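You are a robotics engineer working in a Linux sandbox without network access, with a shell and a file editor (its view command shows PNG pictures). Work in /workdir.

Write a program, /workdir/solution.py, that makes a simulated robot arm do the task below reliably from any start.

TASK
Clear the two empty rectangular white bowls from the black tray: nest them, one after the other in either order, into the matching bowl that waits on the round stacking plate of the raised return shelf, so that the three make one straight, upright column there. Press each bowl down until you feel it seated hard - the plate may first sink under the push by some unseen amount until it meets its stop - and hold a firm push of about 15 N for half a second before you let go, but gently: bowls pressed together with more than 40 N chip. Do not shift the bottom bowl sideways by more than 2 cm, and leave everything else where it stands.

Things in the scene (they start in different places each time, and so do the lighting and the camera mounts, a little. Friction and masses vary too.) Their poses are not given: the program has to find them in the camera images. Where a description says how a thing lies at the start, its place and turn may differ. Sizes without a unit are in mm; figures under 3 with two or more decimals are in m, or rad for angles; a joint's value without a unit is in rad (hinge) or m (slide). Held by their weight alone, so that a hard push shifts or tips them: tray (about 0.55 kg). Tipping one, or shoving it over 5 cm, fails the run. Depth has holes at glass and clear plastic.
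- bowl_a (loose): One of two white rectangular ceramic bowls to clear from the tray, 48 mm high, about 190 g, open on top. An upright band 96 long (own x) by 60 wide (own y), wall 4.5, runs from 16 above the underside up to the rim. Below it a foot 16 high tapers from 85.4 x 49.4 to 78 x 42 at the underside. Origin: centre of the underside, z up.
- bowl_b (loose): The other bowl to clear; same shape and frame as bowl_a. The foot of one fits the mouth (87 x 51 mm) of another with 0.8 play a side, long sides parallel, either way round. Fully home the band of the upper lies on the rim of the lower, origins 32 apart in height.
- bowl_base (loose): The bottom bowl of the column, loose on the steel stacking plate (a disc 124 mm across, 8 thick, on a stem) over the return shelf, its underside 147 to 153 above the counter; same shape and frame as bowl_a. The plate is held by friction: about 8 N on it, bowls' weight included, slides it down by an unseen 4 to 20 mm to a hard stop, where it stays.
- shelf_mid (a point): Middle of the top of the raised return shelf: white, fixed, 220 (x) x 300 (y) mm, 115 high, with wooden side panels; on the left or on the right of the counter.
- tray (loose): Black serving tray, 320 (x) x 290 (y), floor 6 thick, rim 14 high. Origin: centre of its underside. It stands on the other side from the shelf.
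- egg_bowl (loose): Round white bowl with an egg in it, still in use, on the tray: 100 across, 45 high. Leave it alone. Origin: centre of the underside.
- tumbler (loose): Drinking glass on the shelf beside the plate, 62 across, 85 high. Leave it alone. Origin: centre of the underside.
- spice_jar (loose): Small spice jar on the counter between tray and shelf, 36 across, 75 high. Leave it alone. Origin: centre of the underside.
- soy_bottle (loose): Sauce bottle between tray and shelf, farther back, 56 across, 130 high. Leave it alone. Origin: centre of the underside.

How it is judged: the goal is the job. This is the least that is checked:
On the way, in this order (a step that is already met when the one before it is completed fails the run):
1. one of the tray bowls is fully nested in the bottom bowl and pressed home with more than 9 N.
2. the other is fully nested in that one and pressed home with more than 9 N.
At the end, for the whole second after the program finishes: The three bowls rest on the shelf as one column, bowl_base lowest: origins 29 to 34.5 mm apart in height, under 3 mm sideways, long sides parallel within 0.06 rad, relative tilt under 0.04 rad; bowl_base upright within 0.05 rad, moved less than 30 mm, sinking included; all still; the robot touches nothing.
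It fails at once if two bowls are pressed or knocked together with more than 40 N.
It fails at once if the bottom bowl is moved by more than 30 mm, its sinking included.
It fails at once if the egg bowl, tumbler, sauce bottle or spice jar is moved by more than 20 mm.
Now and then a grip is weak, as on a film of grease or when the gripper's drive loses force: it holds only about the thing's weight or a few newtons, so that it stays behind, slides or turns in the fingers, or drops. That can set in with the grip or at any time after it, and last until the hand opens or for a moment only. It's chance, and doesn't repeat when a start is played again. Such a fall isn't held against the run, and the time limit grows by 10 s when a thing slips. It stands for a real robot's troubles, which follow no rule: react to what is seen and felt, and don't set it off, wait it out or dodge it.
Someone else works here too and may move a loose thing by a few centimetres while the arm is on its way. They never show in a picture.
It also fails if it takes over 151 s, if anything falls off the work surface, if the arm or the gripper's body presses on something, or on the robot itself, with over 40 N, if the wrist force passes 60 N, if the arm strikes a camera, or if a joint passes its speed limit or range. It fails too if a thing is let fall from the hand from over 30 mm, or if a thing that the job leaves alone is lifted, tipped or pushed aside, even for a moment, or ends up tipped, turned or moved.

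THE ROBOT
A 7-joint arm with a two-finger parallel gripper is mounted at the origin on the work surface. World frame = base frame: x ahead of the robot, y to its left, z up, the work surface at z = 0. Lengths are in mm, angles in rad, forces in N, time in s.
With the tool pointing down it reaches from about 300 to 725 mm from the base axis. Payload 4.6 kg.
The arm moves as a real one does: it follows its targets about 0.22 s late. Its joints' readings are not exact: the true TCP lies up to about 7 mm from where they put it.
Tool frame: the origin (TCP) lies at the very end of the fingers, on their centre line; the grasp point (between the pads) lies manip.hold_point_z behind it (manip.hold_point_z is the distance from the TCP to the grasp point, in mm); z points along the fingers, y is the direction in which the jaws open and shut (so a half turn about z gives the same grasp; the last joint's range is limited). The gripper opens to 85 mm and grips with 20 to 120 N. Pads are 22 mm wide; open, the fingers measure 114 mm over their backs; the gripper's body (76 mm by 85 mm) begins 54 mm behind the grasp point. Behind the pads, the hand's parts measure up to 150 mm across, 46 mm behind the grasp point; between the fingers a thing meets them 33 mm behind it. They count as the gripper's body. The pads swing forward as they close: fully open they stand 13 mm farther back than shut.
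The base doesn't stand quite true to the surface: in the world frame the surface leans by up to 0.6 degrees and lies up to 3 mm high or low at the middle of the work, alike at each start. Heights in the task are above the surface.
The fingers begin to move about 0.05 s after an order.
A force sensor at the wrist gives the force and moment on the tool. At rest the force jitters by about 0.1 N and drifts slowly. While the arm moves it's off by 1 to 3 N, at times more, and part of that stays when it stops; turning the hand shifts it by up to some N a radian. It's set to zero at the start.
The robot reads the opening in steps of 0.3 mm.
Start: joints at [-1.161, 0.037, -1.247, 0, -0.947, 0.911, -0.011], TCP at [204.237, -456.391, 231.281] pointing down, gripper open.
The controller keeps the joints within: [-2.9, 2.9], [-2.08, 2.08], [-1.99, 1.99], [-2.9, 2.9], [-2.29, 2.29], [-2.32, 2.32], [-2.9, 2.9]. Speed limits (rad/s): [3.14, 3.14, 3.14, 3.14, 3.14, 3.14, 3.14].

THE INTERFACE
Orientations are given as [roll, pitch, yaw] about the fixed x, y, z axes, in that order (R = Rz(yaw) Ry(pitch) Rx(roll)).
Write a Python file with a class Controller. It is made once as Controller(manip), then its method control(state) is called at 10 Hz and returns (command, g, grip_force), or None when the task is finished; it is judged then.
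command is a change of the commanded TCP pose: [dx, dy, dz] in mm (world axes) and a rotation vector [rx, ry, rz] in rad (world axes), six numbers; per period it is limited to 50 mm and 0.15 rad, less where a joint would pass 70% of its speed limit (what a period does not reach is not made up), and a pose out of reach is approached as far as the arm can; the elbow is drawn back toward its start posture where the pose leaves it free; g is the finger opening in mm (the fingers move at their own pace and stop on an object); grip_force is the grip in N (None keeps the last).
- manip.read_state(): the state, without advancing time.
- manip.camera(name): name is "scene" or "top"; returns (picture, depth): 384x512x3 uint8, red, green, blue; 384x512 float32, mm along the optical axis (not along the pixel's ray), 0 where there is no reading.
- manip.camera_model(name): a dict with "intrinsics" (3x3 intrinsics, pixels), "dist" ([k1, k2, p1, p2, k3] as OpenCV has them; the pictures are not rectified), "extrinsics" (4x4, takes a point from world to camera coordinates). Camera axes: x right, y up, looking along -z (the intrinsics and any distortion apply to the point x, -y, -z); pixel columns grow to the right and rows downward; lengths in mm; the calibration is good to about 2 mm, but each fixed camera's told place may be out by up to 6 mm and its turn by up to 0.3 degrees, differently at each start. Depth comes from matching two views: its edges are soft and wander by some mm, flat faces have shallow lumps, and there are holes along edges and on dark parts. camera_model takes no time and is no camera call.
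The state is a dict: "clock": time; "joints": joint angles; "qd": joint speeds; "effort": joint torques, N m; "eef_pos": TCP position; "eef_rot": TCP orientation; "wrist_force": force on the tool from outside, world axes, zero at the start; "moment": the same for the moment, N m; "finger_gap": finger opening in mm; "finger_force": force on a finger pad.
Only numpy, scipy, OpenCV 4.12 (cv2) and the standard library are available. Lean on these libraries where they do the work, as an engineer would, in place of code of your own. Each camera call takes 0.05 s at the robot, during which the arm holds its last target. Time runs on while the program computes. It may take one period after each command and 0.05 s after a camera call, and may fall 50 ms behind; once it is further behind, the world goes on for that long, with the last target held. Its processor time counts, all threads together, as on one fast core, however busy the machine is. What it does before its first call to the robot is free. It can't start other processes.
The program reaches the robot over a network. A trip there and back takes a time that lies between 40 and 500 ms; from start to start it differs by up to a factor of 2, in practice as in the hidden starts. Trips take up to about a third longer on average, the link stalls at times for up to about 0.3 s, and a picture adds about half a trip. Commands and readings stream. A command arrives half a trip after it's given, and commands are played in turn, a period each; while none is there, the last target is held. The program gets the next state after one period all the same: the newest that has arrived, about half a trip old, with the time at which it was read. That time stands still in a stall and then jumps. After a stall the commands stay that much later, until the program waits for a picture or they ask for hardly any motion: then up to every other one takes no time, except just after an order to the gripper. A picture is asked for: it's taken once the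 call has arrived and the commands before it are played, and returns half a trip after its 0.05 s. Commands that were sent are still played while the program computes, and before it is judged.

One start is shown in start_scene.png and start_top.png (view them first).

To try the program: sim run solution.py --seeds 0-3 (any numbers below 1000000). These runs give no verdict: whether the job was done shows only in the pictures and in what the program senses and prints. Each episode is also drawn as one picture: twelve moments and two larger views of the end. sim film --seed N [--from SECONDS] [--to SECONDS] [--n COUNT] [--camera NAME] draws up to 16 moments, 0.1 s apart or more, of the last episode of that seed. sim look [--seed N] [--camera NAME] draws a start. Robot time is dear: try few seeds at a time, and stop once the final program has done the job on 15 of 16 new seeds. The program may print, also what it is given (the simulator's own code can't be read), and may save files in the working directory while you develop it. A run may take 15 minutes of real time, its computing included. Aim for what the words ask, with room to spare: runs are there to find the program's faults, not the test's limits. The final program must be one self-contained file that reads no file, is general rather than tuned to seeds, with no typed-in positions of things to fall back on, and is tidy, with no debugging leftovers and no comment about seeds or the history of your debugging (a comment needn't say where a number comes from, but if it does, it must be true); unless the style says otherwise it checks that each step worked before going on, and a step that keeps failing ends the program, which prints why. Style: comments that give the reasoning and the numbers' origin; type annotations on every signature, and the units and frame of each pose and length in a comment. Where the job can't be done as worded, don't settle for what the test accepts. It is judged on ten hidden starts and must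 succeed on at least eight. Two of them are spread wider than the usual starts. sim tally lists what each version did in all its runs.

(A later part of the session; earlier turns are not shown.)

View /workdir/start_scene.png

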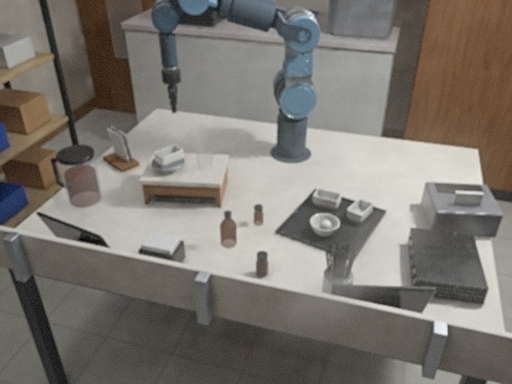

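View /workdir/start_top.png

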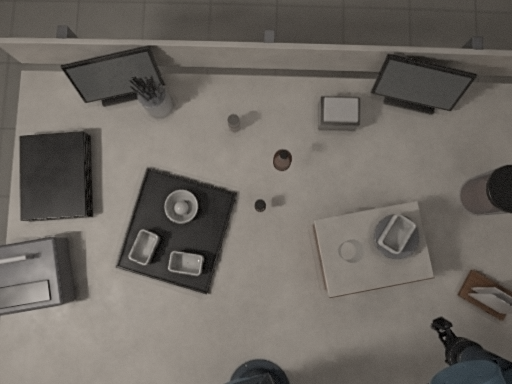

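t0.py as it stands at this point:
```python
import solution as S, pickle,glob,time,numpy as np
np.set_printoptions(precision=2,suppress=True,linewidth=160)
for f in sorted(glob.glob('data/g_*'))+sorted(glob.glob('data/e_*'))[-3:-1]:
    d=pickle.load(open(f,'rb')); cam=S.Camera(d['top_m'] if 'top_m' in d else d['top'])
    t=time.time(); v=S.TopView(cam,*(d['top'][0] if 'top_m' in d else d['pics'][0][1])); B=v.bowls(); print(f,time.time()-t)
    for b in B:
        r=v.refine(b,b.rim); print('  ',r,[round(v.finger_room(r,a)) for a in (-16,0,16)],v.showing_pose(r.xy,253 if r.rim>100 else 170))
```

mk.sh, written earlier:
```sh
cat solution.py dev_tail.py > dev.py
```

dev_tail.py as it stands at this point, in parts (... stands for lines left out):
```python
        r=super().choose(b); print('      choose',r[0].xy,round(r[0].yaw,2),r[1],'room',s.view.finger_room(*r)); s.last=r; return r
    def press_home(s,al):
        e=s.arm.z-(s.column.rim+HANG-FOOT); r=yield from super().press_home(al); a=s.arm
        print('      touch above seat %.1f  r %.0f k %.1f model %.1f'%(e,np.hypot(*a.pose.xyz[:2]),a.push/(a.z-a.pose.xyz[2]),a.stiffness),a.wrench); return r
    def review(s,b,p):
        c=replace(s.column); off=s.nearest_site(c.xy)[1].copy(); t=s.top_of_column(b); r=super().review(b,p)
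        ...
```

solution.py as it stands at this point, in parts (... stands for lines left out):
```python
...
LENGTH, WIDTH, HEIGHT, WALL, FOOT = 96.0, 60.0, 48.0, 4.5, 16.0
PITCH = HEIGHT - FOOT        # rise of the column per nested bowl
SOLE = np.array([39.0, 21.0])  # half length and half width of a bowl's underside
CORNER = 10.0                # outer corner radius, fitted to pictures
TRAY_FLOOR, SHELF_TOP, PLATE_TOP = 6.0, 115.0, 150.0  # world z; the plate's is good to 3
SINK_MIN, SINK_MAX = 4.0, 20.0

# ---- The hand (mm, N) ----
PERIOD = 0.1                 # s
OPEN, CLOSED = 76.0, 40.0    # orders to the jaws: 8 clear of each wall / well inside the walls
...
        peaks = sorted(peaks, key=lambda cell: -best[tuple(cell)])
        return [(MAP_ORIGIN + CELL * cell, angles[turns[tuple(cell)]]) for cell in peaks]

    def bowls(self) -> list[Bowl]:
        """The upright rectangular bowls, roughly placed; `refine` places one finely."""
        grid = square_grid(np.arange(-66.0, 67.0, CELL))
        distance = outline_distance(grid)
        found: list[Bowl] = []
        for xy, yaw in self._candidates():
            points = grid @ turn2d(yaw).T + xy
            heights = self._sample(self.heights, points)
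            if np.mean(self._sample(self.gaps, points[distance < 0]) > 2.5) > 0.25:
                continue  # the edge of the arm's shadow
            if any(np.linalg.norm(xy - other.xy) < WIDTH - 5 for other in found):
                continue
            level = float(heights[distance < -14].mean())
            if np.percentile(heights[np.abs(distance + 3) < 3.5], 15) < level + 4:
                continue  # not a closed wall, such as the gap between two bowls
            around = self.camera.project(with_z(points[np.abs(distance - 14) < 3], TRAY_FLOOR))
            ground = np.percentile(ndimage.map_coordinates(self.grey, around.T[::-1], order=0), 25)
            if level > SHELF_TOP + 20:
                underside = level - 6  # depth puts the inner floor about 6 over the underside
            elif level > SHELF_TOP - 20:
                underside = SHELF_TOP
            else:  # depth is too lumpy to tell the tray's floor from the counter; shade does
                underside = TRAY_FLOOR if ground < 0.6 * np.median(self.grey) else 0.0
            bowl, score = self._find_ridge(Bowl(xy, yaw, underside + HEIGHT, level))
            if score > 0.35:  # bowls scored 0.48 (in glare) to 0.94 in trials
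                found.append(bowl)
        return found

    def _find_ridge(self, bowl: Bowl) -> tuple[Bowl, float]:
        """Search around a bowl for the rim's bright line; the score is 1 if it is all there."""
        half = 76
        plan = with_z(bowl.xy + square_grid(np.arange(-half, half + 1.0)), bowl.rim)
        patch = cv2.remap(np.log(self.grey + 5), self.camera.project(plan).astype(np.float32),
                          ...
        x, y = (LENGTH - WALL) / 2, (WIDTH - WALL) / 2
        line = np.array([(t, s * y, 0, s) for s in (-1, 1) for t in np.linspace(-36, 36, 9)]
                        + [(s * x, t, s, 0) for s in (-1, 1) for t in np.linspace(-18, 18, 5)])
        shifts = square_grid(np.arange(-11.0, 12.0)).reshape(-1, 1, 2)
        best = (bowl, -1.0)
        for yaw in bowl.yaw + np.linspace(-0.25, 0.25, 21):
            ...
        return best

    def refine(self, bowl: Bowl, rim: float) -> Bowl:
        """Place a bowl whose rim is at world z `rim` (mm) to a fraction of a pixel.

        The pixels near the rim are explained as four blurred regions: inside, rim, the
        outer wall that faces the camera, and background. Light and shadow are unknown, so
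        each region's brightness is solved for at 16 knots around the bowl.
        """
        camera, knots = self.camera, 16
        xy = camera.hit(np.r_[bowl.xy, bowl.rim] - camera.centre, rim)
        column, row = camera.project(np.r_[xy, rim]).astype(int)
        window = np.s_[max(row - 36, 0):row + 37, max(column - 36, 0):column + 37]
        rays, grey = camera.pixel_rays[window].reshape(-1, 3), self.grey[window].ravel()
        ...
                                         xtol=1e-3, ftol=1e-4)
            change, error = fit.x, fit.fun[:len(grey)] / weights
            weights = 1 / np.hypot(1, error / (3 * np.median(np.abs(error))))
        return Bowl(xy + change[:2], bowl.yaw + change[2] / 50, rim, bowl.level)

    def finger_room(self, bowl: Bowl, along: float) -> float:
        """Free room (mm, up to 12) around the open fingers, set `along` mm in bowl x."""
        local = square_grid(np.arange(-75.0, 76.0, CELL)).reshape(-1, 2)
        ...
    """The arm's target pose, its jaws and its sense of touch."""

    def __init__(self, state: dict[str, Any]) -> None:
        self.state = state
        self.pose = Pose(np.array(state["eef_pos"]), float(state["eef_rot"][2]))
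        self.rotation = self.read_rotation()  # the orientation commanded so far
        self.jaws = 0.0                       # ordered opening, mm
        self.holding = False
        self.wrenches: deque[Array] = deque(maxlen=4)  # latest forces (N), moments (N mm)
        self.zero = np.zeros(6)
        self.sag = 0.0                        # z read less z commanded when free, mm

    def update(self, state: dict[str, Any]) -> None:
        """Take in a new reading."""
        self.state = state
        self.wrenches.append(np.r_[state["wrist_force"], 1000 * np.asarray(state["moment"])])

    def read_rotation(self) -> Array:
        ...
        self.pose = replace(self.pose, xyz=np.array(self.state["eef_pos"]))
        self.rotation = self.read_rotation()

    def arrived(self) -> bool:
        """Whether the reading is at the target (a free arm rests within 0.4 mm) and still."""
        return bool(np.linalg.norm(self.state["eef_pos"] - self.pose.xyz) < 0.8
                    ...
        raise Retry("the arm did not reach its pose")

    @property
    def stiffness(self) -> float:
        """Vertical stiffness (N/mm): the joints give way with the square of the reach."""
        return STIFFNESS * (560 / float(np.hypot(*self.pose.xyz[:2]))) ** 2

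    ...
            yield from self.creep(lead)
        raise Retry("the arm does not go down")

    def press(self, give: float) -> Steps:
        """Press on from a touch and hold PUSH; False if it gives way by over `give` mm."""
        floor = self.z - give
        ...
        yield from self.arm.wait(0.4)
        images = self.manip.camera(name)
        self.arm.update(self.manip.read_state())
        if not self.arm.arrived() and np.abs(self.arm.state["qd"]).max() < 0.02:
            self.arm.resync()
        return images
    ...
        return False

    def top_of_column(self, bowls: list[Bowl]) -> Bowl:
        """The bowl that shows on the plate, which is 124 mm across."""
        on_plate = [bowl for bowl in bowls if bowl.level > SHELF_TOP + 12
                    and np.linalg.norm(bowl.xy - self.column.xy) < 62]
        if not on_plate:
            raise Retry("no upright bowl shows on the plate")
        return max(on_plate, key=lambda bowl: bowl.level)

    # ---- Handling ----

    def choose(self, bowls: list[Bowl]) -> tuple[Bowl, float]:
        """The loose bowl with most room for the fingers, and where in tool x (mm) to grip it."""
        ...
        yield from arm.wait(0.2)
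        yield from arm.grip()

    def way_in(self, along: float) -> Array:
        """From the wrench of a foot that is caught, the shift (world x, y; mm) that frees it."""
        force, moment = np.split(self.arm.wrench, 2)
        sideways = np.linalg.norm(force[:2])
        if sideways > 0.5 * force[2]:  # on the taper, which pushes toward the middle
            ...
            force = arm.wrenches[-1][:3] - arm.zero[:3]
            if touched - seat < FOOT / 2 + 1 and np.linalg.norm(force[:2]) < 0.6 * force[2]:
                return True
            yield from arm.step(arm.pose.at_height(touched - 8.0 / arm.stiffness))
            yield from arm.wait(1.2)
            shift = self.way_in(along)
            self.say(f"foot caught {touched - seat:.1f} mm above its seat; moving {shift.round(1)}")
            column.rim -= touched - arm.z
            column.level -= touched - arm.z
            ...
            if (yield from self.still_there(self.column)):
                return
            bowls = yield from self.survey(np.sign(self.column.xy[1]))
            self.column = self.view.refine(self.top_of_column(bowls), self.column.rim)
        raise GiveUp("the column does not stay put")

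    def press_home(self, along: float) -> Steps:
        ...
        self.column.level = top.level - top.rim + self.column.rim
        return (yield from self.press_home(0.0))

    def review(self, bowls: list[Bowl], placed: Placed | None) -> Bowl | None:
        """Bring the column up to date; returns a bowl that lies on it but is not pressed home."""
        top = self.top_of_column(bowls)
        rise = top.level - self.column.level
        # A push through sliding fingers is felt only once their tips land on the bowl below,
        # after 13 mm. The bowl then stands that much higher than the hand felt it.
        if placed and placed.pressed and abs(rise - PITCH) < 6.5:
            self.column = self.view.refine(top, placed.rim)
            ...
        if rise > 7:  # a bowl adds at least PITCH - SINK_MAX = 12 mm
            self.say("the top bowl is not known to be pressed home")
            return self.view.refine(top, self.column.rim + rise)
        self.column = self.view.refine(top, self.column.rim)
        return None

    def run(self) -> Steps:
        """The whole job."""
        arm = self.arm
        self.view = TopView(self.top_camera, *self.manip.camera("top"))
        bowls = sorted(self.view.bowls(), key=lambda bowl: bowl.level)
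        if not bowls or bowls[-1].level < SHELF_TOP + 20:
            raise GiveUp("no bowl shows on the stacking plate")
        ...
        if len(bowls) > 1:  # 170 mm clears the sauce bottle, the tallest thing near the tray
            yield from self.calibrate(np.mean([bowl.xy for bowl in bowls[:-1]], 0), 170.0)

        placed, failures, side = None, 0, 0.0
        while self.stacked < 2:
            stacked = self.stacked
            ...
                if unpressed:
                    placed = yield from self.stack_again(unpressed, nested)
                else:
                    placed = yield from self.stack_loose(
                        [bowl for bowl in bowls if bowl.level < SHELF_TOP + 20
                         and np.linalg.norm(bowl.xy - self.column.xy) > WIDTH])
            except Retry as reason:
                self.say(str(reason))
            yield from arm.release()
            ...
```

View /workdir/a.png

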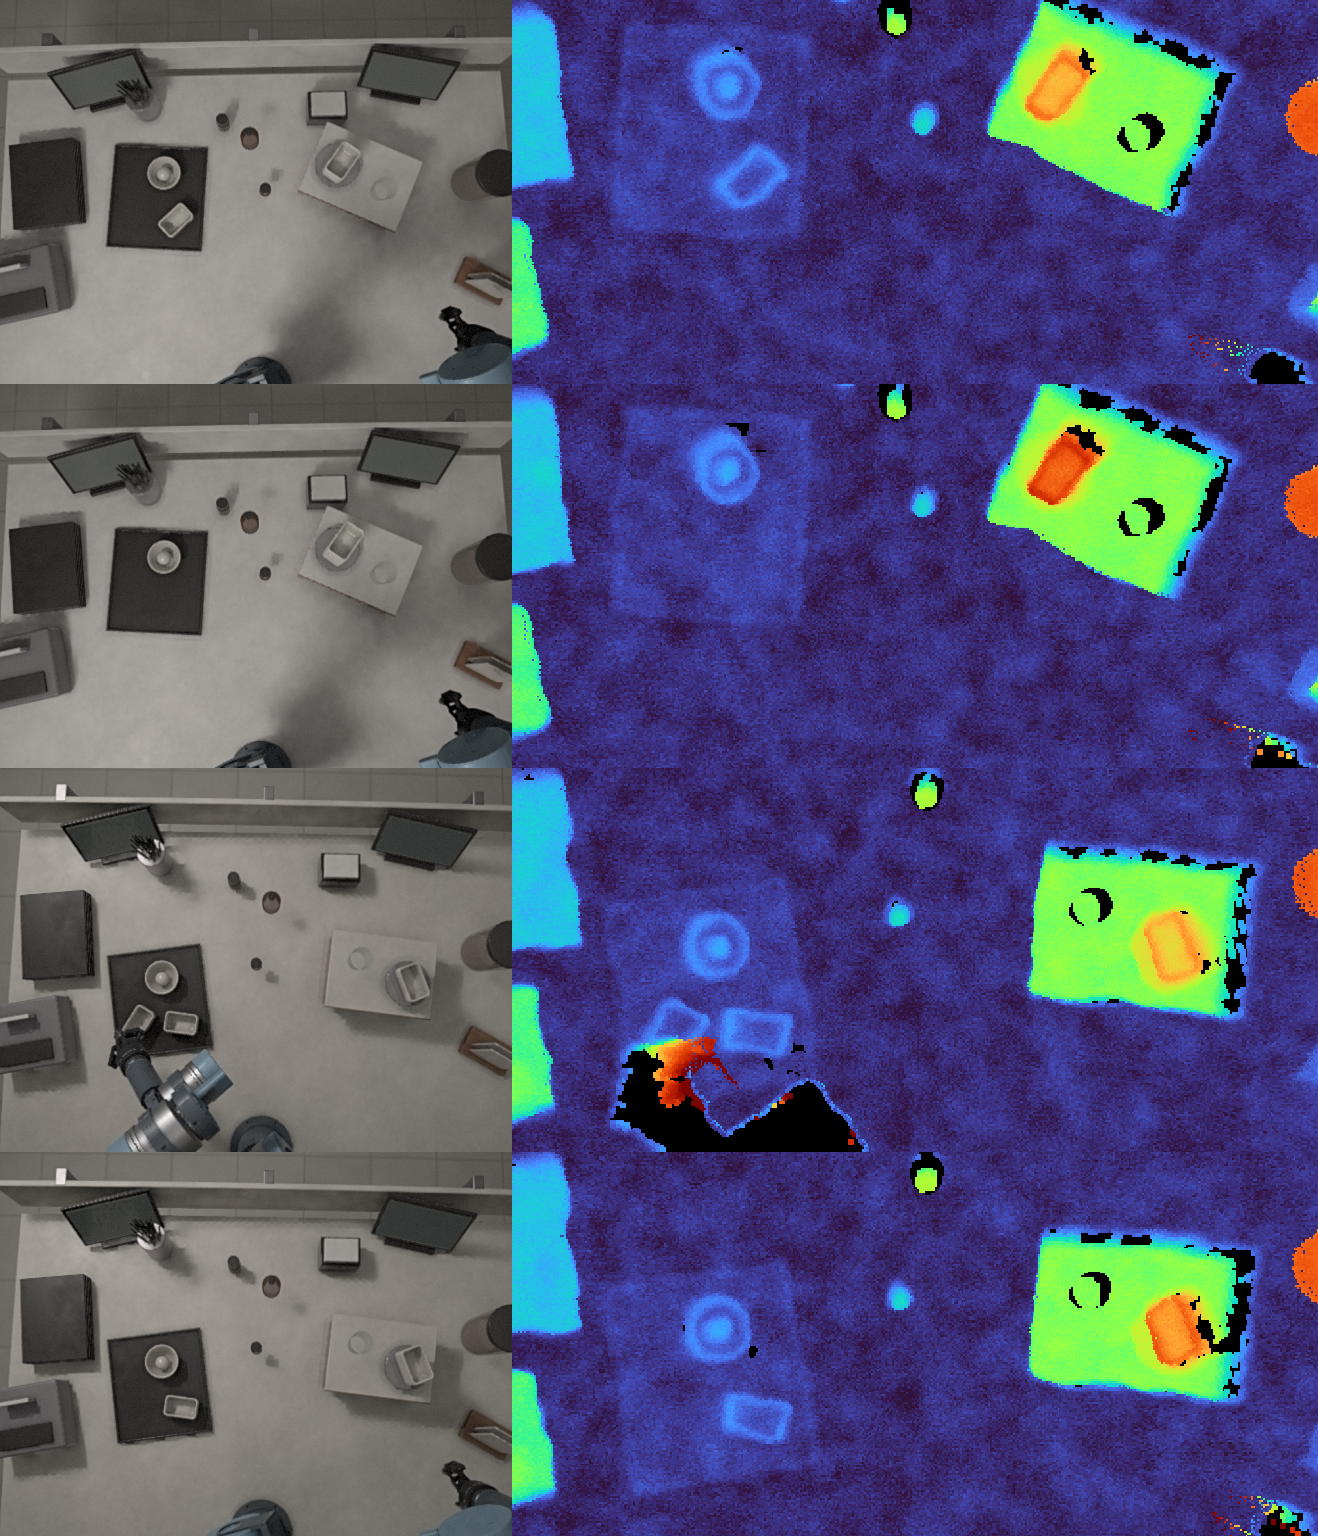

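```bash
cd /workdir; cat > t1.py <<'E'
import solution as S, pickle,glob,numpy as np,sys
from solution import *
from multiprocessing import Pool
def one(f):
    o=[]
    d=pickle.load(open(f,'rb')); cam=S.Camera(d['top'])
    for n,im,st in d['pics']:
        if n!='top' or abs(S.azimuth(st['eef_pos']))<1.1: continue
        v=S.TopView(cam,*im); grid = square_grid(np.arange(-66.0, 67.0, CELL)); D=outline_distance(grid)
        for xy,yaw in v._candidates():
            P=grid@turn2d(yaw).T+xy; h=v._sample(v.heights,P); g=np.mean(v._sample(v.gaps,P[D<0])>2.5); lv=h[D<-14].mean()
            und=lv-6 if lv>135 else 115 if lv>95 else 6
            b,sc=v._find_ridge(Bowl(xy,yaw,und+48,lv)); w=h[abs(D+3)<3.5]
            o.append((sc,*xy,lv,g,np.percentile(w,15)-lv,np.median(w)-lv,np.linalg.norm(b.xy-xy),b.yaw-yaw))
    return o
R=np.array(sum(Pool(4).map(one,sorted(glob.glob('data/r_*'))[int(sys.argv[1]):]),[]))
np.set_printoptions(precision=2,suppress=True,linewidth=160,threshold=100000)
R=R[np.argsort(-R[:,0])]; print(len(R)); print(R[(R[:,0]>.22)&(R[:,0]<float(sys.argv[2]))]); T=R[R[:,0]>.55]; print(len(T),T.min(0),T.max(0),sep='\n')
E
OMP_NUM_THREADS=1 python3 t1.py 0 1
```

```text
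163
[[   0.94  393.   -237.     11.41    0.     12.21   18.99    5.      0.08]
 [   0.93  507.   -129.     13.98    0.      5.99   13.98    2.24    0.05]
 [   0.93  405.   -381.     15.44    0.      8.24   14.22    7.28    0.1 ]
 [   0.92  405.   -384.     13.61    0.      9.55   15.55   10.2     0.1 ]
 [   0.92  405.   -381.     12.63    0.      9.43   15.72    7.28   -0.07]
 [   0.92  366.    246.     15.92    0.      6.35   13.08    4.12    0.07]
 [   0.92  639.   -222.    155.35    0.      9.23   17.45    7.21    0.05]
 [   0.92  363.    246.     16.4     0.      3.72   10.95    5.66    0.07]
 [   0.92  366.    246.     13.6     0.      6.45   14.1     4.12    0.07]
 [   0.91  498.    255.     13.64    0.     10.98   18.56    3.61    0.05]
 [   0.9   510.   -357.     15.1     0.     10.27   15.48    2.24   -0.02]
 [   0.89  510.   -360.     13.37    0.      9.7    16.17    5.1    -0.02]
 [   0.88  498.    255.     14.78    0.     11.42   18.49    3.61    0.05]
 [   0.87  498.    255.     16.7     0.      9.3    17.2     3.61    0.05]
 [   0.86  639.   -222.    172.62    0.      5.36   15.42    5.83    0.08]
 [   0.86  648.   -231.    205.52    0.      2.37   11.46   14.21    0.08]
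 [   0.86  645.   -228.    205.83    0.     -1.72   12.77   10.      0.08]
 [   0.86  645.   -228.    205.03    0.      4.78   13.87   10.      0.08]
 [   0.86  642.   -228.    204.52    0.     -2.91   13.34    7.81    0.08]
 [   0.86  366.    375.     12.23    0.     12.39   17.85    7.28    0.  ]
 [   0.86  642.   -225.    174.21    0.     -1.27   13.5    10.      0.08]
 [   0.86  648.   -231.    205.83    0.      3.48   10.41   14.21    0.08]
 [   0.86  645.   -228.    206.77    0.      0.75   11.48   10.63    0.05]
 [   0.85  510.    285.    157.12    0.     12.     18.49    4.      0.08]
 [   0.85  498.   -402.    160.12    0.     12.47   19.67    4.47    0.03]
 [   0.83  510.   -126.     13.31    0.      6.56   15.5     5.83   -0.1 ]
 [   0.82  513.    288.    180.31    0.     11.03   17.08    5.83    0.08]
 [   0.8   501.    399.     12.68    0.     13.47   19.64    8.54    0.1 ]
 [   0.79  501.   -405.    213.72    0.      8.27   16.27    4.24   -0.15]
 [   0.78  498.   -405.    181.96    0.      7.48   16.07    5.1     0.03]
 [   0.77  498.   -405.    182.85    0.      7.54   14.85    5.1     0.03]
 [   0.72  513.    291.    212.17    0.      6.71   15.89    7.28    0.08]
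 [   0.48  603.    324.    207.74    0.     12.75   19.04    2.     -0.07]
 [   0.47  459.   -366.      8.53    0.     -0.26   14.63   11.18   -0.2 ]
 [   0.46  600.    324.    157.08    0.     15.06   19.8     3.16   -0.05]
 [   0.46  600.    324.    156.64    0.     15.07   20.38    3.     -0.05]
 [   0.45  603.    327.    177.3     0.     13.61   19.39    3.16   -0.2 ]
 [   0.44  459.   -372.      9.06    0.     -1.82   14.46    6.32   -0.05]
 [   0.37  348.    321.     11.26    0.     -4.66   12.97    5.39    0.02]
 [   0.37  183.   -537.     47.98    0.41  -45.27  -23.35   10.82    0.25]
 [   0.34  195.    615.     66.06    0.4   -39.28   -2.64    4.47    0.03]
 [   0.32  192.   -558.      6.32    0.58   -4.99    1.22    9.      0.25]
 [   0.32  345.   -261.      7.09    0.     -2.03    2.99    1.41    0.08]
 [   0.32  180.    627.     51.05    0.58  -22.89   -5.51   14.21   -0.2 ]
 [   0.3   186.   -540.     68.8     0.47  -72.81  -51.71   10.2    -0.23]
 [   0.3   207.    615.     80.77    0.29  -46.28  -11.22    3.16    0.  ]
 [   0.29  375.   -120.     25.43    0.     -7.91    5.42    6.71    0.12]
 [   0.29  201.   -522.     14.53    0.18  -16.9   -10.49   13.6     0.25]
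 [   0.28  453.   -252.     24.92    0.     -4.99    5.34    6.32    0.05]
 [   0.28  456.   -252.     24.86    0.     -2.98    6.05    6.71   -0.05]
 [   0.28  189.   -501.     31.17    0.25  -29.28  -20.77   11.31   -0.25]
 [   0.28  210.    627.     39.4     0.26  -10.65   -2.22    9.22    0.05]
 [   0.28  180.    627.     58.49    0.62  -26.05  -16.18    5.83   -0.2 ]
 [   0.26  507.    318.     10.42    0.     -7.03    2.12   14.87   -0.05]
 [   0.26  180.    627.     75.25    0.41  -49.08  -26.77   12.53   -0.23]
 [   0.24  189.   -519.     14.78    0.24  -16.37  -10.88   13.45    0.1 ]
 [   0.24  180.   -630.     20.95    0.27  -16.32   -6.2     9.49    0.2 ]
 [   0.24  180.   -507.     15.61    0.26  -16.28  -12.33    4.47    0.18]
 [   0.24  180.   -630.     25.75    0.23  -15.75    0.6    10.63   -0.12]
 [   0.23  186.    552.     26.88    0.4   -29.46   10.54   13.6     0.05]
 [   0.23  189.    543.     19.69    0.4   -20.23  -13.23   14.87   -0.2 ]
 [   0.22  213.    567.     14.67    0.4   -16.43   22.      9.43   -0.17]]
32
[   0.72  363.   -405.     11.41    0.     -2.91   10.41    2.24   -0.15]
[  0.94 648.   399.   213.72   0.    13.47  19.67  14.21   0.1 ]
```

```bash
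cd /workdir; python3 - <<'E'
s=open('solution.py').read()
def rep(a,b,n=1):
    global s
    assert s.count(a)==n,(a,s.count(a)); s=s.replace(a,b)
def between(a,b,new):
    global s
    i=s.index(a); j=s.index(b,i); s=s[:i]+new+s[j:]
between('    def bowls(self)','    def _find_ridge','''    def bowls(self) -> list[Bowl]:
        """The upright rectangular bowls, clearest first. `refine` places one finely."""
        grid = square_grid(np.arange(-66.0, 67.0, CELL))
        distance = outline_distance(grid)
        scored = []
        for xy, yaw in self._candidates():
            points = grid @ turn2d(yaw).T + xy
            heights = self._sample(self.heights, points)
            level = float(heights[distance < -14].mean())
            # Real walls stood 10 to 20 over the floor in trials. The rest is the arm's edge.
            if (np.median(heights[np.abs(distance + 3) < 3.5]) < level + 7
                    or np.mean(self._sample(self.gaps, points[distance < 0]) > 2.5) > 0.2):
                continue
            if level > ON_PLATE:
                underside = level - 6  # depth puts the inner floor about 6 over the underside
            elif level > SHELF_TOP - 20:
                underside = SHELF_TOP
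            else:  # depth is too lumpy to tell the tray's floor from the counter; shade does
                around = self.camera.project(with_z(points[np.abs(distance - 14) < 3], 0.0))
                shade = np.percentile(ndimage.map_coordinates(self.grey, around.T[::-1], order=0), 25)
                underside = TRAY_FLOOR if shade < 0.6 * np.median(self.grey) else 0.0
            scored.append(self._find_ridge(Bowl(xy, yaw, underside + HEIGHT, level)))
        found: list[Bowl] = []
        for bowl, score in sorted(scored, key=lambda pair: -pair[1]):
            # In trials bowls scored over 0.7, but only 0.45 where the steel plate glares.
            if (score > (0.25 if bowl.level > ON_PLATE else 0.4)
                    and all(np.linalg.norm(bowl.xy - other.xy) > WIDTH - 3 for other in found)):
                found.append(bowl)
        return found

''')
rep("half = 76\n","half = 82\n")
rep("np.arange(-11.0, 12.0)).reshape(-1, 1, 2)","np.arange(-17.0, 18.0)).reshape(-1, 1, 2)  # depth may be 14 out")
rep("SINK_MIN, SINK_MAX = 4.0, 20.0\n","SINK_MIN, SINK_MAX = 4.0, 20.0\nON_PLATE = 128.0             # depth shows a bowl's floor at 121 on the shelf, 136+ on the plate\n")
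between("        camera, knots = self.camera, 16","    def finger_room",'''        xy = self.camera.hit(np.r_[bowl.xy, bowl.rim] - self.camera.centre, rim)
        bowl = replace(bowl, xy=xy, rim=rim)
        for _ in range(4):  # a long step brings other pixels near the rim, so fit again
            change = self._fit_rim(bowl)
            bowl = replace(bowl, xy=bowl.xy + change[:2], yaw=bowl.yaw + change[2] / YAW_ARM)
            if np.linalg.norm(change) < 1.5:
                break
        return bowl

    def _fit_rim(self, bowl: Bowl) -> Array:
        """The change of a bowl's x, y and yaw * YAW_ARM (all mm) that best explains the picture.

        The pixels near the rim are taken as four blurred regions: inside, rim, the outer
        wall that faces the camera, and background. Light and shadow are unknown, so each
        region's brightness is solved for at 16 knots around the bowl.
        """
        camera, knots, xy, rim = self.camera, 16, bowl.xy, bowl.rim
'''+s[s.index("        column, row = camera.project"):s.index("        return Bowl(xy + change[:2]")].replace("/ 50","/ YAW_ARM")+"        return change\n\n")
between('''to a fraction of a pixel.

        The pixels''','        xy = self.camera.hit(np.r_','to a fraction of a pixel."""\n')
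rep("CORNER = 10.0 ","YAW_ARM = LENGTH / 2         # turns a bowl's yaw into mm, to weigh it against a shift\nCORNER = 10.0 ")
rep("bowl.level > SHELF_TOP + 12","bowl.level > ON_PLATE")
rep("        self.sag = 0.0  ","        self.places: deque[Array] = deque(maxlen=3)    # latest TCP readings, world frame, mm\n        self.sag = 0.0  ")
rep('''        self.state = state
        self.wrenches.append(''','''        self.state = state
        self.places.append(np.array(state["eef_pos"]))
        self.wrenches.append(''')
between("    def arrived(self)","    @property\n    def stiffness",'''    def miss(self) -> float:
        """Distance (mm) of the reading from the target; a free arm rests within 0.4."""
        return float(np.linalg.norm(self.state["eef_pos"] - self.pose.xyz))

    def ready_to_touch(self, pose: Pose) -> Steps:
        """Come to rest at `pose`, which is meant to be in free space, and zero the force there."""
        for _ in range(3):
            before = self.wrench[2] + self.zero[2]
            yield from self.move(pose, speed=NEAR)
            for _ in range(20):
                yield from self.wait(PERIOD)
                if max(np.linalg.norm(place - pose.xyz) for place in self.places) < 0.8:
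                    break
            yield from self.wait(0.3)
            self.zero = np.mean(self.wrenches, 0)
            if self.zero[2] > before + TOUCH + 1:
                yield from self.move(pose.at_height(self.z + 2), speed=NEAR)
                raise Retry("met something above the expected height")
            if self.miss() < 0.8:
                self.sag = self.state["eef_pos"][2] - pose.xyz[2]
                return
            self.resync()
        raise GiveUp("the arm does not reach its pose")

''')
rep('''if not self.arm.arrived() and np.abs(self.arm.state["qd"]).max() < 0.02:''','''if self.arm.miss() > 0.8 and np.abs(self.arm.state["qd"]).max() < 0.02:''')
rep("    def press(self, give","""    def lean_on(self) -> Steps:
        \"\"\"Rest lightly on what was just touched; returns the wrench under that load.\"\"\"
        yield from self.step(self.pose.at_height(self.z - 10.0 / self.stiffness))
        loaded = [self.wrenches[-1]]
        for _ in range(11):
            yield from self.wait(PERIOD)
            if self.push > TOUCH:  # a plate that gives way soon takes the load off
                loaded.append(self.wrenches[-1])
        return np.mean(loaded, 0) - self.zero

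    def press(self, give""")
rep("def way_in(self, along: float)","def way_in(self, wrench: Array, along: float)")
rep("np.split(self.arm.wrench, 2)","np.split(wrench, 2)")
rep('''            yield from arm.step(arm.pose.at_height(touched - 8.0 / arm.stiffness))
            yield from arm.wait(1.2)
            shift = self.way_in(along)
''','''            shift = self.way_in((yield from arm.lean_on()), along)
''')
rep('''            self.column = self.view.refine(self.top_of_column(bowls), self.column.rim)
''','''            top = self.top_of_column(bowls)
            if top:
                self.column = self.view.refine(top, self.column.rim)
''')
rep('''-> Bowl:
        """The bowl that shows on the plate''','''-> Bowl | None:
        """The bowl that shows on the plate''')
rep('''        if not on_plate:
            raise Retry("no upright bowl shows on the plate")
        return max(on_plate, key=lambda bowl: bowl.level)''','''        return on_plate[0] if on_plate else None''')
rep('''        rise = top.level - self''','''        if not top:
            raise Retry("no upright bowl shows on the plate")
        rise = top.level - self''')
rep('''        self.column = self.view.refine(top, self.column.rim)
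        return None''','''        # Within depth's noise the felt height is the better one; beyond it the plate has sunk.
        self.column = self.view.refine(top, self.column.rim + (rise if rise < -4 else 0.0))
        return None''')
between("        bowls = sorted(self.view.bowls()","        placed, failures",'''        bowls = self.view.bowls()
        on_plate = [bowl for bowl in bowls if abs(bowl.rim - PLATE_TOP - HEIGHT) < 15]
        if not on_plate:
            raise GiveUp("no bowl shows on the stacking plate")
        self.column = self.view.refine(on_plate[0], PLATE_TOP + HEIGHT)
        self.scene = grey_of(self.manip.camera("scene")[0])
        yield from self.calibrate(self.column.xy, self.column.rim + 55)
        if self.loose(bowls):  # 170 mm clears the sauce bottle, the tallest thing near the tray
            yield from self.calibrate(np.mean([bowl.xy for bowl in self.loose(bowls)], 0), 170.0)

''')
between("                    placed = yield from self.stack_loose(","            except Retry","                    placed = yield from self.stack_loose(self.loose(bowls))\n")
rep("    # ---- Handling ----\n",'''    def loose(self, bowls: list[Bowl]) -> list[Bowl]:
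        """The clearest of the bowls off the plate, no more than are still to be stacked."""
        return [bowl for bowl in bowls if bowl.level < ON_PLATE][:2 - self.stacked]

    # ---- Handling ----
''')
open('solution.py','w').write(s)
s=open('dev_tail.py').read()
s=s.replace("if p:\n","if p and t:\n").replace("k %.1f","peak %.1f k %.1f").replace("np.hypot(*a.pose.xyz[:2]),","np.hypot(*a.pose.xyz[:2]),max(l[3]['wrist_force'][2]-l[1][2] for l in s.log[-60:]),")
open('dev_tail.py','w').write(s)
E
OMP_NUM_THREADS=1 python3 t0.py | cut -c1-130 | head -12; sh mk.sh; sim run dev.py --seeds 4-11 | grep -v drawn
```

```text
data/g_1799214776219.pkl 1.530303955078125
   Bowl(xy=array([ 390.44, -234.78]), yaw=np.float64(2.1707759795750383), rim=54.0, level=11.405721664428711) [12, 12, 12] Pose(xy
   Bowl(xy=array([ 505.95, -129.45]), yaw=np.float64(0.05796135593648542), rim=54.0, level=13.976767539978027) [12, 12, 12] Pose(x
   Bowl(xy=array([511.21, 279.9 ]), yaw=np.float64(2.69568715054286), rim=199.11611938476562, level=157.11611938476562) [12, 12, 1
data/g_1799214776338.pkl 1.212395191192627
   Bowl(xy=array([ 635.28, -219.78]), yaw=np.float64(2.5009130091052314), rim=197.34872436523438, level=155.34872436523438) [12, 1
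   Bowl(xy=array([497.17, 252.51]), yaw=np.float64(2.3103091466043777), rim=54.0, level=16.697175979614258) [12, 12, 12] Pose(xyz=
   Bowl(xy=array([498.62, 392.13]), yaw=np.float64(2.344905835347269), rim=54.0, level=12.67505931854248) [12, 12, 12] Pose(xyz=ar
data/g_1799214780878.pkl 1.2977230548858643
   Bowl(xy=array([366.02, 241.61]), yaw=np.float64(1.4548027470043967), rim=54.0, level=15.91673755645752) [12, 12, 12] Pose(xyz=a
   Bowl(xy=array([363.71, 368.11]), yaw=np.float64(2.614362986407647), rim=54.0, level=12.233705520629883) [10, 12, 12] Pose(xyz=a
   Bowl(xy=array([ 495.63, -400.44]), yaw=np.float64(0.3786953142653836), rim=202.11668395996094, level=160.11668395996094) [12, 1
seed 4: ran (104.35 s, 1.99 s of it while the program computed)
  peaks (forces smoothed over 0.04 s; joint_speed as a share of its limit): {'wrist_N': 22.89, 'joint_speed': 0.41}
  printed:
          bowls [(array([487., 284.]), 0.3, 200, 157.8), (array([ 496., -106.]), 1.72, 54, 11.8), (array([ 476., -228.]), -0.02, 54, 13.0)]
       6.2 s  camera offset [-8.1 -3.4] mm, match 0.96
      10.2 s  camera offset [-11.4   6.1] mm, match 0.96
          choose [ 496.93 -106.  ] -1.44 0.0 room 12.0
          likeness 0.85
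          likeness 0.83
      40.6 s  gave way by 7.2 mm, push 15.1 N
          touch above seat -0.2  r 575 peak 24.6 k -49.4 model 19.0 [   0.21   -1.88   14.97 -768.22  -39.82    8.21]
          bowls [(array([ 476., -228.]), 3.12, 54, 13.4), (array([485., 283.]), 0.27, 225, 183.4)]
      44.5 s  bowl 1 is home
          rise-32 0.8 resid [-3.91 -0.3 ] column moved [-3.78 -0.67] dyaw 0.009
          choose [ 476.94 -227.92] -0.04 0.0 room 12.0
          likeness 0.96
      57.9 s  the bowl slipped out of the fingers
          bowls [(array([ 478., -229.]), 3.07, 54, 14.5), (array([485., 283.]), 0.27, 226, 183.6)]
          choose [ 479.28 -229.49] -0.06 0.0 room 12.0
          likeness 0.93
          likeness 0.72
      77.2 s  a bowl seems to have been moved; looking again
          bowls [(array([486., 283.]), 0.27, 224, 181.9)]
          likeness 0.85
      98.0 s  gave way by 0.1 mm, push 15.7 N
          touch above seat 3.7  r 573 peak 17.0 k 34.8 model 19.1 [  -1.86   -1.47   15.9  -447.56  396.93    6.89]
          bowls [(array([486., 282.]), 0.27, 257, 214.9)]
     101.8 s  bowl 2 is home
          rise-32 1.1 resid [ 0.08 -0.8 ] column moved [ 0.26 -0.96] dyaw -0.029
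     101.8 s  done: three bowls stand in one column
           /workdir/data/r_1799218293704.pkl
seed 5: ran (75.16 s, 1.37 s of it while the program computed)
  peaks (forces smoothed over 0.04 s; joint_speed as a share of its limit): {'wrist_N': 17.75, 'joint_speed': 0.38}
  printed:
          bowls [(array([ 584., -356.]), 2.84, 198, 155.7), (array([480., 326.]), 0.17, 54, 12.6), (array([374., 378.]), 0.72, 54, 13.5)]
       4.5 s  camera offset [-7.5  7.5] mm, match 0.97
       9.2 s  camera offset [-4.3 -5.4] mm, match 0.97
          choose [480.25 325.79] 0.16 0.0 room 12.0
          likeness 0.99
          likeness 0.98
      35.8 s  gave way by 6.6 mm, push 13.7 N
          touch above seat 1.8  r 697 peak 19.4 k 14.0 model 12.9 [  -1.05   -1.47   13.99 -561.98  373.62   -8.59]
          bowls [(array([374., 378.]), 0.72, 54, 16.2), (array([ 585., -359.]), 2.84, 224, 182.2)]
      39.6 s  bowl 1 is home
          rise-32 1.1 resid [ 1.06 -0.62] column moved [ 1.3  -0.88] dyaw -0.003
          choose [374.56 377.17] 0.72 0.0 room 12.0
          likeness 0.98
          likeness 0.98
      69.1 s  gave way by 0.1 mm, push 14.7 N
          touch above seat 0.2  r 697 peak 17.2 k 12.6 model 12.9 [  -1.24   -0.99   14.96 -594.93  447.9   -32.02]
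          bowls [(array([ 584., -359.]), 2.84, 257, 215.2)]
      72.8 s  bowl 2 is home
          rise-32 1.0 resid [-1.22 -0.19] column moved [-0.83 -0.48] dyaw 0.000
      72.8 s  done: three bowls stand in one column
           /workdir/data/r_1799218176494.pkl
seed 6: ran (170.21 s, 3.12 s of it while the program computed)
  peaks (forces smoothed over 0.04 s; joint_speed as a share of its limit): {'wrist_N': 20.29, 'joint_speed': 0.51}
  printed:
          bowls [(array([ 494., -200.]), 0.82, 54, 12.1), (array([ 479., -316.]), 0.2, 54, 14.3), (array([613., 239.]), 2.54, 203, 160.7)]
       7.1 s  camera offset [-9.6 -3.8] mm, match 0.94
      11.4 s  camera offset [-5.9  2.3] mm, match 0.94
          choose [ 495.14 -200.82] 0.82 0.0 room 12.0
          likeness 0.90
          likeness 0.78
      55.0 s  gave way by 22.8 mm, push 14.9 N
          touch above seat 1.7  r 671 peak 22.6 k 15.7 model 13.9 [ -0.37  -0.33  14.91  65.85 108.38  30.73]
          bowls [(array([ 479., -315.]), 0.2, 54, 13.5), (array([618., 239.]), 2.54, 226, 183.8)]
      60.3 s  the top bowl is not known to be pressed home
          rise-32 13.9 resid [3.03 1.61] column moved [3.23 1.45] dyaw 0.012
          likeness 0.70
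      65.1 s  a bowl seems to have been moved; looking again
      65.1 s  not gripping blindly
          bowls [(array([ 479., -315.]), 0.2, 54, 12.9), (array([618., 239.]), 2.54, 225, 182.6)]
      68.8 s  the top bowl is not known to be pressed home
          likeness 0.69
      99.3 s  gave way by 0.1 mm, push 14.4 N
          touch above seat 0.0  r 671 peak 19.1 k 13.1 model 13.9 [  -1.16   -1.62   14.43 -288.65  292.06   18.35]
          bowls [(array([ 479., -315.]), 0.2, 54, 10.8), (array([615., 242.]), 2.52, 223, 181.1)]
     104.4 s  bowl 1 is home
          rise-32 -2.0 resid [-0.18  2.03] column moved [0.05 1.98] dyaw 0.001
          choose [ 479.71 -316.37] 0.2 0.0 room 12.0
          likeness 0.98
          likeness 0.69
     138.8 s  gave way by 6.0 mm, push 7.5 N
          touch above seat -0.6  r 671 peak 7.3 k 5.1 model 13.9 [-0.41 -0.5   7.31 27.74  0.15  8.07]
          bowls [(array([616., 241.]), 2.54, 256, 214.5)]
     143.8 s  the top bowl is not known to be pressed home
          rise-32 7.4 resid [ 0.35 -0.9 ] column moved [ 0.49 -0.98] dyaw 0.006
          likeness 0.86
           /workdir/data/r_1799218459100.pkl
     162.6 s  gave way by 0.1 mm, push 15.2 N
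          touch above seat 0.0  r 671 peak 16.9 k 13.5 model 13.9 [  -0.64   -0.68   15.06 -352.94  338.16  -30.98]
          bowls [(array([615., 240.]), 2.54, 255, 213.5)]
     167.5 s  bowl 2 is home
          rise-32 -1.5 resid [-0.16 -0.68] column moved [ 0.02 -0.75] dyaw -0.002
     167.5 s  done: three bowls stand in one column
           /workdir/data/r_1799218519212.pkl
seed 7: ran (107.67 s, 1.56 s of it while the program computed)
  peaks (forces smoothed over 0.04 s; joint_speed as a share of its limit): {'wrist_N': 18.73, 'joint_speed': 0.44}
  printed:
          bowls [(array([ 499., -265.]), 2.59, 198, 156.0), (array([481., 292.]), 0.8, 54, 10.2), (array([630., 213.]), 1.89, 54, 14.7)]
       5.1 s  camera offset [-7.7  2.5] mm, match 0.99
       9.3 s  camera offset [-9.  -7.1] mm, match 0.95
          choose [480.33 292.73] 0.77 0.0 room 12.0
          likeness 0.99
          likeness 0.99
      42.8 s  gave way by 10.5 mm, push 14.7 N
          touch above seat 0.9  r 573 peak 20.7 k -163.5 model 19.1 [  -2.33   -0.19   14.63 -303.61  536.46   -3.45]
          bowls [(array([ 501., -264.]), 2.59, 220, 178.3), (array([630., 213.]), 1.89, 54, 16.9)]
      47.0 s  bowl 1 is home
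          rise-32 0.8 resid [0.24 1.87] column moved [0.41 1.71] dyaw 0.001
          choose [629.83 213.45] 1.9 0.0 room 12.0
          likeness 0.98
      61.0 s  the bowl slipped out of the fingers
          bowls [(array([ 501., -264.]), 2.59, 221, 178.6), (array([633., 214.]), 1.89, 54, 15.2)]
          choose [632.77 214.49] -1.24 0.0 room 12.0
          likeness 0.99
          likeness 0.85
      86.8 s  foot caught 15.9 mm above its seat; moving [-3.9  2.3]
     101.2 s  gave way by 0.3 mm, push 15.1 N
          touch above seat 0.8  r 569 peak 15.3 k 28.2 model 19.4 [  -3.65    0.55   15.09 -309.43  748.64  -44.6 ]
          bowls [(array([ 503., -265.]), 2.62, 252, 209.9)]
     105.2 s  bowl 2 is home
          rise-32 0.0 resid [6.42 0.13] column moved [2.42 0.06] dyaw 0.009
     105.2 s  done: three bowls stand in one column
           /workdir/data/r_1799218294906.pkl
seed 8: ran (80.0 s, 1.41 s of it while the program computed)
  peaks (forces smoothed over 0.04 s; joint_speed as a share of its limit): {'wrist_N': 22.26, 'joint_speed': 0.38}
  printed:
          bowls [(array([567., 182.]), 2.92, 197, 155.4), (array([ 439., -348.]), 3.02, 54, 14.2), (array([ 459., -243.]), 2.99, 54, 14.9)]
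       6.2 s  camera offset [-6.5 -4.3] mm, match 0.98
      10.2 s  camera offset [-5.4  3.3] mm, match 0.86
      13.1 s  camera offset [-5.4  3.8] mm, match 0.97
          choose [ 439.21 -347.66] -0.12 0.0 room 12.0
          likeness 0.92
          likeness 0.85
      41.1 s  gave way by 7.5 mm, push 14.0 N
          touch above seat -2.6  r 604 peak 23.6 k -73.4 model 17.2 [ -0.1    2.03  14.05 801.1  -82.23  -2.61]
          bowls [(array([ 459., -244.]), 3.02, 54, 14.2), (array([568., 182.]), 2.92, 221, 179.0)]
      45.2 s  bowl 1 is home
          rise-32 -0.8 resid [0.66 0.83] column moved [0.75 0.98] dyaw -0.004
          choose [ 459.35 -243.79] -0.13 0.0 room 12.0
          likeness 0.97
          likeness 0.81
      73.7 s  gave way by 0.2 mm, push 16.2 N
          touch above seat 0.9  r 604 peak 15.9 k 28.5 model 17.2 [ -1.63   1.85  15.87 755.05 270.56   5.88]
          bowls [(array([569., 183.]), 2.92, 254, 211.5)]
      77.7 s  bowl 2 is home
          rise-32 0.7 resid [0.83 0.19] column moved [1.23 0.58] dyaw -0.006
      77.7 s  done: three bowls stand in one column
           /workdir/data/r_1799218455796.pkl
seed 9: ran (90.92 s, 1.65 s of it while the program computed)
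  peaks (forces smoothed over 0.04 s; joint_speed as a share of its limit): {'wrist_N': 24.14, 'joint_speed': 0.38}
  printed:
          bowls [(array([ 503., -246.]), 0.12, 200, 158.3), (array([561., 262.]), 1.72, 54, 15.4), (array([397., 344.]), 0.2, 54, 15.7)]
       4.7 s  camera offset [1.8 8.1] mm, match 0.95
       9.1 s  camera offset [ 2.1 -2.7] mm, match 0.97
          choose [562.39 261.84] 1.73 0.0 room 12.0
          likeness 0.99
          likeness 0.98
      36.1 s  gave way by 4.5 mm, push 14.7 N
          touch above seat -0.5  r 564 peak 25.6 k -40.3 model 19.7 [ -3.48   1.51  14.74 178.79 485.48  -8.11]
          bowls [(array([ 502., -250.]), 0.12, 225, 183.2), (array([397., 344.]), 0.2, 54, 12.4)]
      40.0 s  bowl 1 is home
          rise-32 -2.6 resid [-2.35 -1.76] column moved [-2.18 -2.05] dyaw -0.008
          choose [397.55 344.11] 0.18 0.0 room 12.0
          likeness 0.99
      52.9 s  the bowl slipped out of the fingers
          bowls [(array([ 502., -250.]), 0.12, 227, 184.5), (array([397., 346.]), 0.17, 54, 13.3)]
          choose [397.38 345.95] 0.18 0.0 room 12.0
          likeness 0.99
          likeness 0.95
      84.8 s  gave way by 0.1 mm, push 13.9 N
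          touch above seat 0.7  r 564 peak 14.2 k 27.1 model 19.7 [  -2.95   -1.71   13.9  -738.55  685.18  -48.89]
          bowls [(array([ 502., -250.]), 0.12, 257, 215.4)]
      88.7 s  bowl 2 is home
          rise-32 -1.0 resid [0.23 0.22] column moved [ 0.53 -0.29] dyaw -0.010
      88.7 s  done: three bowls stand in one column
           /workdir/data/r_1799218645371.pkl
seed 10: ran (95.07 s, 1.18 s of it while the program computed)
  peaks (forces smoothed over 0.04 s; joint_speed as a share of its limit): {'wrist_N': 23.27, 'joint_speed': 0.47}
  printed:
          bowls [(array([ 569., -223.]), 2.87, 54, 15.2), (array([ 423., -240.]), 1.47, 54, 13.8), (array([445., 368.]), 1.47, 199, 156.8)]
       6.9 s  camera offset [-4.  -3.7] mm, match 0.96
      11.5 s  camera offset [-6.7  6.6] mm, match 0.98
          choose [ 570.11 -224.87] -0.27 0.0 room 12.0
          likeness 0.98
          likeness 0.82
      45.6 s  gave way by 7.8 mm, push 14.4 N
          touch above seat -2.0  r 583 peak 24.8 k -55.4 model 18.4 [ -2.01   1.23  14.34   7.83 517.04 -14.64]
          bowls [(array([ 423., -241.]), 1.47, 54, 12.6), (array([447., 366.]), 1.5, 223, 181.2)]
      49.8 s  bowl 1 is home
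          rise-32 0.3 resid [-1.14 -2.12] column moved [-1.25 -2.23] dyaw -0.005
          choose [ 423.46 -241.73] -1.67 0.0 room 12.0
          likeness 0.91
          likeness 0.84
      88.5 s  gave way by 0.3 mm, push 15.8 N
          touch above seat 0.8  r 583 peak 15.4 k 31.0 model 18.5 [    1.33    -3.43    15.39 -1049.61  -593.02   -21.75]
          bowls [(array([447., 365.]), 1.5, 257, 214.7)]
      92.5 s  bowl 2 is home
          rise-32 1.8 resid [-0.27  0.2 ] column moved [-0.2  -0.36] dyaw 0.003
      92.5 s  done: three bowls stand in one column
           /workdir/data/r_1799218601585.pkl
seed 11: ran (137.02 s, 2.13 s of it while the program computed)
  peaks (forces smoothed over 0.04 s; joint_speed as a share of its limit): {'wrist_N': 20.53, 'joint_speed': 0.33}
  printed:
          bowls [(array([ 418., -217.]), 1.8, 54, 14.0), (array([ 484., -101.]), 2.72, 54, 15.7), (array([413., 412.]), 2.79, 200, 158.4)]
       6.5 s  camera offset [-11.5  -7. ] mm, match 0.96
      11.1 s  camera offset [-11.3   4.7] mm, match 0.97
          choose [ 418.87 -217.61] -1.36 0.0 room 12.0
          likeness 0.95
          likeness 0.71
      27.1 s  a bowl seems to have been moved; looking again
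          bowls [(array([ 484., -101.]), 2.72, 54, 14.0), (array([414., 412.]), 2.79, 199, 157.5)]
          likeness 0.86
      51.6 s  gave way by 15.7 mm, push 13.9 N
          touch above seat -0.6  r 599 peak 19.8 k 121.5 model 17.5 [   2.3    -1.78   13.96 -150.03 -229.45    6.17]
          bowls [(array([ 484., -101.]), 2.72, 54, 13.7), (array([413., 416.]), 2.82, 216, 174.1)]
      55.8 s  bowl 1 is home
          rise-32 0.3 resid [-1.94  2.58] column moved [-1.8   2.44] dyaw -0.000
          choose [ 485.37 -101.44] -0.43 0.0 room 12.0
          likeness 0.97
          likeness 0.84
      85.9 s  gave way by 6.1 mm, push 5.3 N
          touch above seat 0.3  r 599 peak 5.8 k 4.8 model 17.5 [  0.06   0.29   5.34 159.99 -49.02   2.08]
          bowls [(array([414., 416.]), 2.79, 248, 206.2)]
      90.2 s  the top bowl is not known to be pressed home
          rise-32 6.2 resid [-0.77  0.6 ] column moved [-0.71  0.45] dyaw 0.004
          likeness 0.88
     111.0 s  gave way by 0.5 mm, push 14.3 N
          touch above seat 0.0  r 599 peak 14.3 k 28.6 model 17.5 [  -0.49   -0.94   14.21 -501.94  192.03  -13.09]
          bowls [(array([412., 416.]), 2.79, 250, 207.6)]
     115.2 s  the top bowl is not known to be pressed home
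          rise-32 14.1 resid [-0.2 -0.6] column moved [ 0.02 -0.53] dyaw 0.005
          likeness 0.88
     130.6 s  gave way by 0.0 mm, push 15.1 N
          touch above seat 0.0  r 598 peak 18.4 k 30.5 model 17.5 [  -1.14   -2.42   15.51 -632.07  375.6     3.79]
          bowls [(array([414., 416.]), 2.79, 248, 206.0)]
     134.7 s  bowl 2 is home
          rise-32 -2.1 resid [-0.05 -0.08] column moved [ 0.09 -0.25] dyaw 0.007
     134.7 s  done: three bowls stand in one column
           /workdir/data/r_1799218924892.pkl
8 run
```

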